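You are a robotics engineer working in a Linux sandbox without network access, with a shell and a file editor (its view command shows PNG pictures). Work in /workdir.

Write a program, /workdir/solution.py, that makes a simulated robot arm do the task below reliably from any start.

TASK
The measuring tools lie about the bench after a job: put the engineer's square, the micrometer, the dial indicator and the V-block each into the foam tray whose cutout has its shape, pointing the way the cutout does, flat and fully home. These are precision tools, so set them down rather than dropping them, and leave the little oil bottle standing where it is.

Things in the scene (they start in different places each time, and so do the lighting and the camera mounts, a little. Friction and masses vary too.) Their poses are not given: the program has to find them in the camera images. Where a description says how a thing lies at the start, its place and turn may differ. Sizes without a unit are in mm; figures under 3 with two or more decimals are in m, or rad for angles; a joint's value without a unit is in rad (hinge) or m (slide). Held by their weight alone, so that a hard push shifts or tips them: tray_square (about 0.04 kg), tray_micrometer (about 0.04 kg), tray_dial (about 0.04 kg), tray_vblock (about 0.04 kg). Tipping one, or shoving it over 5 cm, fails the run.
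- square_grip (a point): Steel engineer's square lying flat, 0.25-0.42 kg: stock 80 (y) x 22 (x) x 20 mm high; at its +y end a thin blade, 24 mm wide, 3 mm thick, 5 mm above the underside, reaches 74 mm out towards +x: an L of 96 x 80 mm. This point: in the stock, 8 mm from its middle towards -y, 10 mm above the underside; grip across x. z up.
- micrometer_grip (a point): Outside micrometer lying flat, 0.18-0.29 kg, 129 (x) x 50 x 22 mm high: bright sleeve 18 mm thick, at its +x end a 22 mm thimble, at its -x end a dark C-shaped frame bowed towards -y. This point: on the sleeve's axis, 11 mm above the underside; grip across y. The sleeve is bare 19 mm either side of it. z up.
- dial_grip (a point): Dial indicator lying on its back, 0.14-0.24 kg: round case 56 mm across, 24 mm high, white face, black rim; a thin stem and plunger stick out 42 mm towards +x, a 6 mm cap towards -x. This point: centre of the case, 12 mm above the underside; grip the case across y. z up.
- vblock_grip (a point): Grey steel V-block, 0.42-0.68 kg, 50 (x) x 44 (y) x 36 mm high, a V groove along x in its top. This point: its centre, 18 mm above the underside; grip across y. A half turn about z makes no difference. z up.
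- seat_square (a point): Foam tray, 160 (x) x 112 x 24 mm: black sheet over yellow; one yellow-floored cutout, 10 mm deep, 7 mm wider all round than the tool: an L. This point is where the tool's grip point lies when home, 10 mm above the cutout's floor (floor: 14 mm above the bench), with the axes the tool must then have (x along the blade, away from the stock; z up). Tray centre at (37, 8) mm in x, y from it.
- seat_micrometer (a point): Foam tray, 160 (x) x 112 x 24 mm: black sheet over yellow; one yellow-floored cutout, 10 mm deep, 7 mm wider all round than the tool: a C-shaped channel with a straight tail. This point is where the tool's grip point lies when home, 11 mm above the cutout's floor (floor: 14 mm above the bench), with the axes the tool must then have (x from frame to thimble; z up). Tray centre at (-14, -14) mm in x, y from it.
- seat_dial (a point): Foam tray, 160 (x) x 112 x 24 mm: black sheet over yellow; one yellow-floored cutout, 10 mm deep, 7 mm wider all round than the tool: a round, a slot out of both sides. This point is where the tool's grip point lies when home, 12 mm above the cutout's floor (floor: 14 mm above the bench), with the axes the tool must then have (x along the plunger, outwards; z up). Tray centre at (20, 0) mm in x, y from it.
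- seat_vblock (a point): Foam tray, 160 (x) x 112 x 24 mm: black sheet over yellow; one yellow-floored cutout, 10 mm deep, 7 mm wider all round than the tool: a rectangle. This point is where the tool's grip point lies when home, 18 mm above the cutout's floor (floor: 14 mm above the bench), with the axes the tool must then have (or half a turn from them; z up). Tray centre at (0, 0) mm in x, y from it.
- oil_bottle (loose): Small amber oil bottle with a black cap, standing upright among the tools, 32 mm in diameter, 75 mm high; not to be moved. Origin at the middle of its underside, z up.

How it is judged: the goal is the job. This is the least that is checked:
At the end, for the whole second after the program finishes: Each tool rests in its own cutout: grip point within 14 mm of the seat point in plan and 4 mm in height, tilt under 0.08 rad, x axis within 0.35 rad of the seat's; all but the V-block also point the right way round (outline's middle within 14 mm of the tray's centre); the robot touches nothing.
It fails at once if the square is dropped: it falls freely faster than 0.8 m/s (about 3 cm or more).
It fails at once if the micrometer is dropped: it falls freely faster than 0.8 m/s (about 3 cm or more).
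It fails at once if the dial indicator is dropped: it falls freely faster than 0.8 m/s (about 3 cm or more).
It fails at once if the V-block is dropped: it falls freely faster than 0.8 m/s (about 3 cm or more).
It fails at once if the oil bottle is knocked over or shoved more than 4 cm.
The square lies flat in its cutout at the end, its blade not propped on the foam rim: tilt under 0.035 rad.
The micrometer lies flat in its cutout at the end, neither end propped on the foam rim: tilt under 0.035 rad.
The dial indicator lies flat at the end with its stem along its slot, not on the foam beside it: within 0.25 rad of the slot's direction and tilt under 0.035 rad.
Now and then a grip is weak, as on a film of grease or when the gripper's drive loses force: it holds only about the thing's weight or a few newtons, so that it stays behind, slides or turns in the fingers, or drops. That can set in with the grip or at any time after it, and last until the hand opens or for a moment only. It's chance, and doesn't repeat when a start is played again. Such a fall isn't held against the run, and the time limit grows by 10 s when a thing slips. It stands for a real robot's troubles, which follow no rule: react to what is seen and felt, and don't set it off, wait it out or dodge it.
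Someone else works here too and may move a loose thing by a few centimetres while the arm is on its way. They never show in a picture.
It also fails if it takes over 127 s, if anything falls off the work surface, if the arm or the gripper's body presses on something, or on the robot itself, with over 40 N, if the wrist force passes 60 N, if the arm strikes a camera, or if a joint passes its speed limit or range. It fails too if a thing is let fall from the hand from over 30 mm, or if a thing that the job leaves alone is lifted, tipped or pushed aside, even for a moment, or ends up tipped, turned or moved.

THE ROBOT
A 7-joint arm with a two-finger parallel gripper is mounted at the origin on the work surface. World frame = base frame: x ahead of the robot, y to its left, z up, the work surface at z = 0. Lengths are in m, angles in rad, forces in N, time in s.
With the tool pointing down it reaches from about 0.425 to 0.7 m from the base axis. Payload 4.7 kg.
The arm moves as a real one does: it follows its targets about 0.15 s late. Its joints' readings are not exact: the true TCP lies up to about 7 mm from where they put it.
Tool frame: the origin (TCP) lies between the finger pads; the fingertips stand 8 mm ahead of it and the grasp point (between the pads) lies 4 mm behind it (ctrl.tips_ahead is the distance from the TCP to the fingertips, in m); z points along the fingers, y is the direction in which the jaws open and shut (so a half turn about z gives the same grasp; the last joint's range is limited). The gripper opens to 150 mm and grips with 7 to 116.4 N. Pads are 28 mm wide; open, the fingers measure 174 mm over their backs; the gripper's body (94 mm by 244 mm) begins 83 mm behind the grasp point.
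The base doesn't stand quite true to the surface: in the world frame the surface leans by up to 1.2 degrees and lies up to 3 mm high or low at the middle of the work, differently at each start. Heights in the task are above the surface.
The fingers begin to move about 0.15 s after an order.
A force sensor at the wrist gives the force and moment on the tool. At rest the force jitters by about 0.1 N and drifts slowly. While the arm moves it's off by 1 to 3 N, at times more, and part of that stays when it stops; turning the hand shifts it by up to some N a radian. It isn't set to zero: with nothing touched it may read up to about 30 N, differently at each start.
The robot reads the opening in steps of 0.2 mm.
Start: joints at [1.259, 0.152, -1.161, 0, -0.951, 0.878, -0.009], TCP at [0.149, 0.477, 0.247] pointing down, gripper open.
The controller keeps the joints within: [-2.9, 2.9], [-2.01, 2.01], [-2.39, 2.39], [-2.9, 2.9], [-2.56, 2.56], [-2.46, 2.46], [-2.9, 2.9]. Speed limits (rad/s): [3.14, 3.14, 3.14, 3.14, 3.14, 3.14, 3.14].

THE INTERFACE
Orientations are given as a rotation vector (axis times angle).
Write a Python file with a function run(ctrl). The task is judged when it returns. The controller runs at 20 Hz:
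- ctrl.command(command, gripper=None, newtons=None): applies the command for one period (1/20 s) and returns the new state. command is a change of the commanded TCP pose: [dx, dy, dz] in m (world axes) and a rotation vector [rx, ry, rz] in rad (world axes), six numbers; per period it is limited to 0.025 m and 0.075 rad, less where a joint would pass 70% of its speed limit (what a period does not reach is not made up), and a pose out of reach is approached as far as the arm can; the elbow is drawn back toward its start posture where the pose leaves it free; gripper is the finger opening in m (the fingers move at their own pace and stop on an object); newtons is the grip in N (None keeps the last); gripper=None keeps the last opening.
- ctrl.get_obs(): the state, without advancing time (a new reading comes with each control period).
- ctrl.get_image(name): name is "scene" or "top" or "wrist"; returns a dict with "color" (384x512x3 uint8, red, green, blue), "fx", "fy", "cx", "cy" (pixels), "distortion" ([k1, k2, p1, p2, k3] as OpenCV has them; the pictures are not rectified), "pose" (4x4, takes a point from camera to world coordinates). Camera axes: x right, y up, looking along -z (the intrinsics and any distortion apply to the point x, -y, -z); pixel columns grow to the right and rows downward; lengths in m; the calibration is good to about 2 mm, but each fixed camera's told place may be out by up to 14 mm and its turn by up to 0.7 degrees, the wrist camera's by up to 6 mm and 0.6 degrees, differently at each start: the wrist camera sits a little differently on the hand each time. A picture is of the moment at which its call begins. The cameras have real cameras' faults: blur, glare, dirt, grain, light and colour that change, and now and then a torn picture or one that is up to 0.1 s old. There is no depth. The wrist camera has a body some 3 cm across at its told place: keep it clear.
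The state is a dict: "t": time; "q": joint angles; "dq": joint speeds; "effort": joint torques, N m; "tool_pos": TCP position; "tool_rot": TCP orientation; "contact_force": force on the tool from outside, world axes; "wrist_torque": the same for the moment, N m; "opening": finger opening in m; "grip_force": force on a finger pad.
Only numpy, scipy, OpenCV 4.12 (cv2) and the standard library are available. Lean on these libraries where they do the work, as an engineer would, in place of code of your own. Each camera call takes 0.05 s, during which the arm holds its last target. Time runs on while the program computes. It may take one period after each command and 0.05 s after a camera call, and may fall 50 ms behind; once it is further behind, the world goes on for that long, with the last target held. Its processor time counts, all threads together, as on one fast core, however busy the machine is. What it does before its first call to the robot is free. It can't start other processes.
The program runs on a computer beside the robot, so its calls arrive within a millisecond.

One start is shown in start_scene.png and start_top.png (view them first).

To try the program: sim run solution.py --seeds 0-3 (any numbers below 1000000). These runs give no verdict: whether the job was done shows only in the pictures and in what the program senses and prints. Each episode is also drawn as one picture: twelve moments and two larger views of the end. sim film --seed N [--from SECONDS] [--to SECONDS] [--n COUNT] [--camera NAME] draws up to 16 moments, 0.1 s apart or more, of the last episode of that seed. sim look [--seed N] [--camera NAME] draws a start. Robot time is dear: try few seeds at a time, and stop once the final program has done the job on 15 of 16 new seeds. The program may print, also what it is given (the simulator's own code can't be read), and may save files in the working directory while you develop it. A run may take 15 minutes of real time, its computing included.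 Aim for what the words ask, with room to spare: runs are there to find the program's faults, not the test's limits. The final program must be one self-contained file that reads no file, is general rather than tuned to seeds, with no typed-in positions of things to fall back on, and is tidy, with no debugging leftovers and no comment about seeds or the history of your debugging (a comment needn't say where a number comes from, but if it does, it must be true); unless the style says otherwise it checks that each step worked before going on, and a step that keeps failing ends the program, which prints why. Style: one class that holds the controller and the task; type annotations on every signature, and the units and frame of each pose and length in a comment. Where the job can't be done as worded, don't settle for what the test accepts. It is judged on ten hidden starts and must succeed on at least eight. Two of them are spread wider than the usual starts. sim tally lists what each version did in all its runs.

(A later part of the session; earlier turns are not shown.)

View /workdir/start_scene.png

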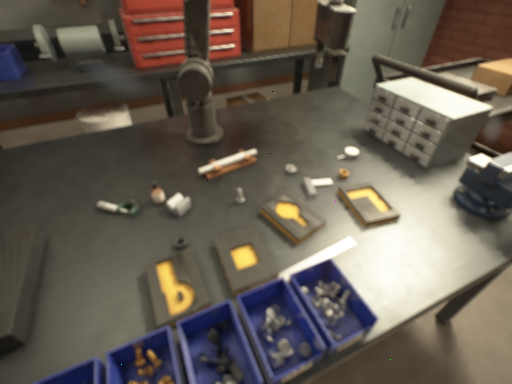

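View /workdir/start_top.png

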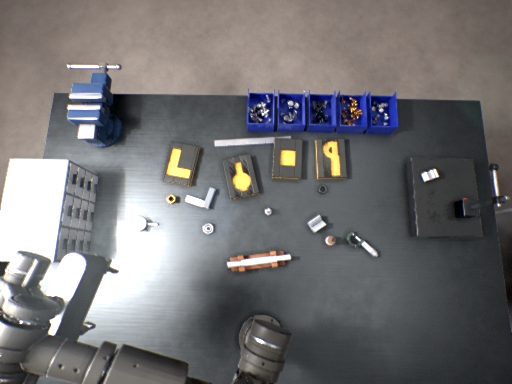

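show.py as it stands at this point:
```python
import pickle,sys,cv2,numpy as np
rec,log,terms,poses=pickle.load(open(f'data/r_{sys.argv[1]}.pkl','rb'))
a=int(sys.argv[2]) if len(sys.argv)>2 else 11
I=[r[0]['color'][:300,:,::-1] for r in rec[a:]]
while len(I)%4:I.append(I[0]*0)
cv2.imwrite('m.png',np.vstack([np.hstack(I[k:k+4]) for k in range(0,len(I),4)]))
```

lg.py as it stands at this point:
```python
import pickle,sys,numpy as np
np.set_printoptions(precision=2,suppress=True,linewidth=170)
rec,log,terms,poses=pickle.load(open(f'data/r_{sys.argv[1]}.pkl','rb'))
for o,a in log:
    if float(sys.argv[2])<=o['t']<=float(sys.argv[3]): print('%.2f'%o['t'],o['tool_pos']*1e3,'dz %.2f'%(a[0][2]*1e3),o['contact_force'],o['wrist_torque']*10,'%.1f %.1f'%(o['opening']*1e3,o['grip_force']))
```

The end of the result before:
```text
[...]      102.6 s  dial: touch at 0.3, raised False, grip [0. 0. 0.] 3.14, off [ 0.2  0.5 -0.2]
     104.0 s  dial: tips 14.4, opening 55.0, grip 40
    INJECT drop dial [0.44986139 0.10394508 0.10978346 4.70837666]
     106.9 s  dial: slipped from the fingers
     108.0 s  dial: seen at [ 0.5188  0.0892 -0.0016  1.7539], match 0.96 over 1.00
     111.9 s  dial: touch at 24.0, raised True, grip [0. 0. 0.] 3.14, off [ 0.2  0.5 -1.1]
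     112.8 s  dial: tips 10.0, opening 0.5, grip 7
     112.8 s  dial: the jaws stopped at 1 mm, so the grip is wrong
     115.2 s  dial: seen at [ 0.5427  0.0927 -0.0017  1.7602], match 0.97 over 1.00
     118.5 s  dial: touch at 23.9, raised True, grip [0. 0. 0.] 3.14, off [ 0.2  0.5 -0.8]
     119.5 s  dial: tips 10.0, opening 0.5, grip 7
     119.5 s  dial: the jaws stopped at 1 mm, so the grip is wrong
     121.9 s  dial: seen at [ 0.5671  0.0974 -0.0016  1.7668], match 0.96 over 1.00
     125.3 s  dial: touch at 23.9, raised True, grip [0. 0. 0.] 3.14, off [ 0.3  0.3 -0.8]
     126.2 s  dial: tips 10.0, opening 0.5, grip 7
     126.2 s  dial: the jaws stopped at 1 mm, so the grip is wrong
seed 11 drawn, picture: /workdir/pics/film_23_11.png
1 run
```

```bash
cd /workdir; ls data/r_*; sim film --seed 11 --from 104 --to 126 --n 16 --camera wrist; sim film --seed 11 --from 27 --to 97 --n 16 --camera wrist;  sim film --seed 10 --from 35 --to 62 --n 16 --camera wrist
```

```text
data/r_000478.pkl
data/r_103615.pkl
data/r_199524.pkl
data/r_322179.pkl
data/r_351968.pkl
data/r_610138.pkl
data/r_619379.pkl
data/r_708915.pkl
data/r_804895.pkl
data/r_862379.pkl
data/r_968585.pkl
picture: /workdir/pics/part_0_11.png
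picture: /workdir/pics/part_1_11.png
picture: /workdir/pics/part_2_10.png
```

```bash
cd /workdir; python3 show.py 103615 11; cp m.png m2.png; python3 show.py 862379 11; python3 lg.py 103615 44.4 49 | awk 'NR%3==0'; echo; python3 lg.py 862379 39.4 42 | awk 'NR%3==0'; echo; python3 lg.py 862379 111.2 113.8 | awk 'NR%2==0'; python3 lg.py 103615 128.8 133.6 | awk 'NR%3==0'
```

View /workdir/m.png

View /workdir/m2.png

```text
44.50 [ 557.07 -335.35   26.79] dz -1.00 [ 4.74 19.45 12.72] [-0.5  -1.39  3.94] 54.1 0.0
44.65 [ 557.09 -335.36   25.82] dz 0.00 [ 3.81 20.5  19.73] [3.37 1.33 4.39] 54.1 3.1
44.80 [ 557.09 -335.35   25.82] dz 0.62 [ 3.54 20.18 20.04] [2.53 1.74 4.49] 54.1 3.3
44.95 [ 557.09 -335.36   25.82] dz 0.62 [ 3.47 20.5  20.33] [2.74 1.86 4.48] 54.1 3.5
45.10 [ 557.09 -335.36   25.82] dz 0.00 [ 3.27 20.58 20.2 ] [2.9  1.74 4.52] 54.1 3.5
45.25 [ 557.1  -335.36   25.82] dz 0.00 [ 3.66 20.66 19.98] [2.88 1.77 4.45] 54.1 3.5
45.40 [ 557.09 -335.36   25.82] dz 0.00 [ 3.44 20.34 20.34] [2.75 1.79 4.51] 54.1 3.5
45.55 [ 557.09 -335.36   25.82] dz 0.00 [ 3.46 20.36 20.35] [2.88 1.73 4.47] 54.1 3.5
45.70 [ 557.09 -335.36   25.82] dz 0.00 [ 3.46 20.42 20.16] [2.8  1.81 4.5 ] 54.1 3.5
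45.85 [ 557.09 -335.36   25.82] dz 0.00 [ 3.54 20.34 20.11] [2.81 1.83 4.53] 54.1 3.5
46.00 [ 557.09 -335.36   25.82] dz 0.00 [ 3.65 20.23 20.07] [2.76 1.77 4.5 ] 54.1 3.5
46.15 [ 557.09 -335.36   25.82] dz 0.00 [ 3.29 20.28 20.  ] [2.77 1.82 4.45] 54.1 3.5
46.30 [ 557.09 -335.36   25.82] dz 0.65 [ 3.45 20.6  19.98] [2.83 1.78 4.47] 54.1 3.5
46.45 [ 557.06 -335.34   25.88] dz 0.65 [ 5.   19.44 16.19] [-0.82 -1.93  3.92] 54.1 1.6
46.60 [ 556.23 -334.8    26.63] dz 0.00 [ 5.03 20.36 12.97] [-0.64 -1.44  3.95] 54.1 0.0
46.75 [ 554.59 -333.8    29.27] dz 0.00 [ 5.09 19.69 13.3 ] [-0.62 -1.54  3.96] 54.1 0.0
46.90 [ 554.09 -333.49   30.82] dz 0.00 [ 4.66 20.16 12.95] [-0.5  -1.28  3.95] 54.1 0.0
47.05 [ 555.04 -334.07   32.73] dz 0.00 [ 5.4  19.72 12.88] [-0.67 -1.48  3.91] 54.1 0.0
47.20 [ 555.37 -334.28   33.49] dz 0.00 [ 5.03 20.17 12.9 ] [-0.66 -1.37  3.98] 54.1 0.0
47.35 [ 555.51 -334.36   33.77] dz 0.00 [ 4.94 20.3  12.95] [-0.63 -1.44  4.04] 54.1 0.0
47.50 [ 555.56 -334.4    33.88] dz 0.00 [ 4.98 19.93 13.1 ] [-0.75 -1.44  4.08] 54.1 0.0
47.65 [ 555.58 -334.41   33.93] dz 0.00 [ 4.86 20.17 13.27] [-0.71 -1.41  4.04] 54.1 0.0
47.80 [ 555.58 -334.41   33.93] dz -0.70 [ 4.69 19.91 13.2 ] [-0.64 -1.43  4.07] 54.1 0.0
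47.95 [ 555.29 -334.91   33.95] dz -0.70 [ 4.51 19.86 13.14] [-0.8  -1.31  4.12] 54.1 0.0
48.10 [ 555.34 -335.06   33.94] dz 0.00 [ 4.65 20.14 12.89] [-0.69 -1.19  4.16] 54.1 0.0
48.25 [ 555.61 -335.21   33.39] dz 0.00 [ 4.75 20.18 13.35] [-0.24 -1.46  4.11] 54.1 0.1
48.40 [ 555.74 -335.24   32.02] dz 0.00 [ 4.55 20.57 13.75] [ 0.21 -1.5   4.13] 54.1 0.1
48.55 [ 556.09 -335.32   31.23] dz 0.00 [ 4.57 20.8  13.78] [ 0.91 -0.91  4.08] 54.1 0.3
48.70 [ 556.49 -335.01   30.91] dz 0.00 [ 4.01 20.69 13.85] [ 1.22 -0.14  3.99] 49.3 1.1
48.85 [ 556.94 -335.08   30.88] dz 0.00 [ 4.53 20.28 14.05] [ 0.22 -0.54  3.94] 48.0 38.1
49.00 [ 557.1  -335.19   30.79] dz 0.00 [ 4.57 20.25 13.2 ] [-0.3  -1.08  3.93] 51.5 0.0

39.52 [ 590.78 -112.53   27.33] dz 4.67 [-10.89   6.27   6.6 ] [ 1.79  1.13 -0.71] 54.1 6.3
39.67 [ 590.84 -112.54   27.33] dz 0.72 [-10.82   6.38   6.39] [ 1.76  0.76 -0.85] 54.1 6.3
39.82 [ 590.83 -112.54   27.33] dz 0.00 [-10.61   6.16   6.51] [ 1.97  0.56 -0.85] 54.1 6.2
39.97 [ 590.75 -112.53   27.33] dz 0.00 [-9.98  6.16  5.69] [ 1.66 -1.44 -0.96] 54.1 5.9
40.12 [ 590.75 -112.53   27.33] dz 0.00 [-9.9   6.14  5.92] [ 1.62 -1.61 -0.91] 54.1 5.9
40.27 [ 590.75 -112.53   27.33] dz 0.00 [-9.82  6.17  5.68] [ 1.61 -1.57 -0.9 ] 54.1 5.9
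40.42 [ 590.75 -112.53   27.33] dz 0.00 [-9.88  6.22  5.95] [ 1.6  -1.61 -0.9 ] 54.1 5.9
40.57 [ 590.75 -112.53   27.33] dz 0.00 [-9.97  6.16  5.6 ] [ 1.56 -1.51 -0.91] 54.1 5.9
40.72 [ 590.75 -112.53   27.33] dz 0.00 [-9.89  6.23  5.89] [ 1.62 -1.5  -0.98] 54.1 5.9
40.87 [ 590.75 -112.53   27.33] dz 0.00 [-9.88  6.17  5.73] [ 1.65 -1.51 -0.85] 54.1 5.9
41.02 [ 590.75 -112.53   27.33] dz 0.60 [-9.85  6.2   5.8 ] [ 1.65 -1.5  -0.85] 54.1 5.9
41.17 [ 590.75 -112.53   27.33] dz 0.60 [-9.72  6.14  5.78] [ 1.6  -1.54 -0.9 ] 54.1 5.9
41.32 [ 590.75 -112.52   27.35] dz 0.00 [-9.73  6.18  3.89] [ 1.07 -1.58 -0.89] 54.1 4.8
41.47 [ 590.75 -112.52   27.36] dz 0.00 [-9.91  6.17  3.12] [ 0.96 -1.56 -0.92] 54.1 4.5
41.62 [ 590.74 -112.52   27.36] dz 0.00 [-9.7   6.19  3.27] [ 1.19 -1.59 -0.95] 54.1 4.6
41.77 [ 590.61 -110.14   27.32] dz 0.00 [-9.29 10.06  3.22] [ 9.34 -2.57 -0.72] 40.4 5.1
41.92 [ 591.07 -108.38   27.31] dz 0.00 [-9.15  7.53  3.6 ] [ 3.27 -1.67 -0.94] 36.8 41.7

111.29 [518.77  89.93  33.13] dz -1.00 [-7.21  5.31 -5.54] [ 0.28 -0.03 -0.43] 66.1 0.0
111.39 [518.76  89.94  31.13] dz -1.00 [-7.59  5.02 -5.89] [ 0.32  0.07 -0.5 ] 66.1 0.0
111.49 [518.76  89.94  29.13] dz -1.00 [-7.75  5.34 -6.11] [ 0.46  0.03 -0.53] 66.1 0.0
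111.59 [518.76  89.94  27.13] dz -1.00 [-7.5   4.81 -5.94] [ 0.41  0.04 -0.53] 66.1 0.0
111.69 [518.87  89.91  25.89] dz -1.00 [-7.48  4.57 -4.38] [-0.32  0.31 -0.49] 66.1 0.0
111.79 [518.95  89.95  25.76] dz 7.75 [-8.83  4.69  7.5 ] [ 0.49 -1.11 -0.39] 66.1 6.6
111.89 [518.95  89.95  25.75] dz 0.00 [-8.93  4.65  8.29] [ 0.34 -1.59 -0.42] 66.1 7.1
111.99 [518.95  89.95  25.76] dz 0.61 [-8.54  4.75  8.16] [ 0.49 -2.3  -0.44] 66.1 7.0
112.09 [518.95  89.95  25.76] dz 0.00 [-8.66  4.62  8.13] [ 0.42 -2.32 -0.39] 66.1 7.0
112.19 [518.94  89.95  25.76] dz 0.00 [-8.44  4.89  6.17] [ 0.52 -2.09 -0.42] 66.1 6.1
112.29 [518.94  89.95  25.76] dz 0.00 [-8.38  4.62  6.17] [ 0.49 -2.09 -0.42] 66.1 6.1
112.39 [520.73  90.32  25.63] dz 0.00 [-4.71  5.53  0.25] [ 2.29 -6.73 -0.53] 61.2 2.8
112.49 [518.6   90.    25.84] dz 0.00 [-6.92  6.07  3.56] [ 1.36  1.94 -0.43] 42.2 4.1
112.59 [518.38  89.85  25.85] dz 0.00 [-7.59  5.31  8.12] [-0.02 -0.29 -0.47] 20.7 7.0
112.69 [518.4   89.87  25.85] dz 0.00 [-7.6   5.07  7.21] [ 0.01 -0.34 -0.46] 3.5 6.6
112.79 [518.42  89.88  25.85] dz 0.00 [-7.86  5.2   7.61] [ 0.25 -0.28 -0.57] 0.5 6.6
112.89 [518.39  89.87  25.85] dz 0.00 [-7.63  5.04  7.62] [-0.05  0.16 -0.54] 0.5 6.7
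112.99 [518.39  89.87  25.85] dz 0.00 [-7.74  4.98  7.56] [ 0.17  0.08 -0.51] 0.5 6.7
113.09 [514.11  89.07  25.93] dz 0.00 [-15.15   3.24  14.8 ] [-2.41 13.2  -0.68] 14.0 10.5
113.19 [513.38  89.01  26.12] dz 0.00 [-10.93   4.82  11.52] [-0.52  6.02 -0.56] 34.9 8.9
113.29 [513.54  89.04  26.23] dz 0.00 [-11.53   4.41  12.85] [-0.29  4.42 -0.47] 56.8 9.3
113.39 [513.48  89.02  26.28] dz 0.00 [-12.09   4.37  13.31] [-0.54  4.86 -0.45] 64.8 9.7
113.49 [513.12  88.95  26.31] dz 0.00 [-14.52   4.19  14.97] [-1.15  8.46 -0.54] 65.7 10.5
113.59 [513.45  89.01  26.29] dz 1.16 [-12.07   4.39  12.48] [-0.45  4.18 -0.45] 65.9 9.4
113.69 [513.43  89.01  26.36] dz 5.27 [-10.49   4.39   4.52] [-0.24  3.96 -0.46] 65.9 5.3
113.79 [513.34  89.    28.33] dz 10.29 [-7.32  5.17 -9.68] [ 0.56 -0.25 -0.47] 66.1 0.0
128.93 [513.81  54.09  29.96] dz -1.00 [ 4.3  18.62 22.4 ] [-0.8  -0.84  3.04] 66.1 5.7
129.07 [513.82  54.08  29.94] dz 0.00 [ 3.01 18.94 25.83] [0.77 4.32 3.04] 66.1 6.3
129.22 [513.82  54.08  29.94] dz 0.70 [ 2.95 18.89 25.88] [1.   4.34 3.06] 66.1 6.3
129.38 [513.81  54.08  29.95] dz 0.70 [ 4.32 19.1  24.28] [1.2  0.96 2.98] 66.1 5.6
129.53 [513.8   54.08  30.  ] dz 0.00 [ 5.04 19.13 18.6 ] [ 0.72 -1.21  2.55] 66.1 2.8
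129.68 [513.76  54.07  30.02] dz 0.00 [ 4.88 19.2  16.73] [-0.1  -1.37  2.45] 66.1 1.8
129.82 [513.75  54.07  30.02] dz 0.00 [ 5.03 19.43 16.97] [-0.14 -1.4   2.42] 66.1 1.8
129.97 [513.75  54.07  30.03] dz 0.00 [ 4.93 19.53 16.71] [-0.14 -1.44  2.47] 66.1 1.8
130.12 [513.75  54.07  30.02] dz 0.00 [ 4.99 19.41 16.81] [-0.06 -1.42  2.52] 66.1 1.8
130.28 [513.76  54.07  30.02] dz 0.00 [ 4.86 19.38 16.84] [-0.13 -1.33  2.53] 66.1 1.8
130.43 [513.75  54.07  30.02] dz 0.00 [ 4.87 19.33 16.73] [-0.13 -1.36  2.45] 66.1 1.8
130.57 [513.76  54.07  30.03] dz 0.00 [ 4.86 19.43 16.87] [-0.07 -1.38  2.5 ] 66.1 1.8
130.72 [513.75  54.07  30.02] dz 0.71 [ 4.97 19.54 16.7 ] [-0.11 -1.38  2.49] 66.1 1.8
130.88 [513.75  54.07  30.09] dz 0.71 [ 4.47 19.28 13.58] [-0.98 -1.5   2.54] 66.1 0.3
131.03 [508.66  54.23  33.73] dz 0.71 [ 4.15 19.67 12.09] [-0.15 -0.62  2.57] 66.1 0.0
131.18 [511.41  54.93  39.25] dz 0.00 [ 5.12 20.05 13.89] [ 0.07 -1.35  2.59] 66.1 0.0
131.32 [512.28  55.27  41.82] dz 0.00 [ 4.67 20.05 13.5 ] [-0.13 -1.    2.6 ] 66.1 0.0
131.47 [512.52  55.31  42.35] dz 0.00 [ 4.54 19.59 13.54] [-0.03 -0.91  2.52] 66.1 0.0
131.62 [512.66  55.32  42.57] dz 0.00 [ 4.29 19.73 13.33] [-0.05 -0.89  2.47] 66.1 0.0
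131.78 [512.73  55.33  42.67] dz 0.00 [ 4.27 19.47 13.36] [-0.05 -0.94  2.46] 66.1 0.0
131.93 [512.75  55.33  42.7 ] dz 0.00 [ 4.5  19.79 13.51] [-0.05 -0.87  2.48] 66.1 0.0
132.07 [512.76  55.33  42.72] dz 0.00 [ 4.31 19.59 13.49] [-0.03 -0.9   2.43] 66.1 0.0
132.22 [512.77  55.33  42.73] dz 0.00 [ 4.25 19.79 13.29] [ 0.01 -0.86  2.5 ] 66.1 0.0
132.38 [512.77  55.33  42.73] dz -0.71 [ 4.66 19.84 13.45] [ 0.   -0.81  2.46] 66.1 0.0
132.53 [512.77  55.33  42.73] dz -0.71 [ 4.51 19.52 13.37] [-0.04 -0.87  2.5 ] 66.1 0.0
132.68 [513.45  55.39  42.69] dz -0.71 [ 4.45 19.57 12.81] [ 0.04 -0.86  2.44] 66.1 0.0
132.82 [516.02  55.62  42.52] dz 0.00 [ 4.7  19.82 13.35] [-0.1  -1.03  2.49] 66.1 0.0
132.97 [515.68  55.58  39.78] dz 0.00 [ 4.89 20.18 12.91] [-0.18 -0.61  2.52] 66.1 0.0
133.12 [514.43  55.47  37.8 ] dz 0.00 [ 4.59 19.85 13.69] [-0.07 -0.84  2.64] 66.1 0.0
133.28 [513.85  55.41  36.92] dz 0.00 [ 4.34 20.04 13.59] [-0.1  -0.88  2.55] 66.1 0.0
133.43 [513.63  55.4   36.57] dz 0.00 [ 4.4  19.78 13.82] [-0.03 -0.86  2.5 ] 66.1 0.0
133.57 [513.56  55.39  36.46] dz 0.00 [ 4.83 18.45 13.28] [-1.78 -0.83  2.69] 55.3 40.0
```

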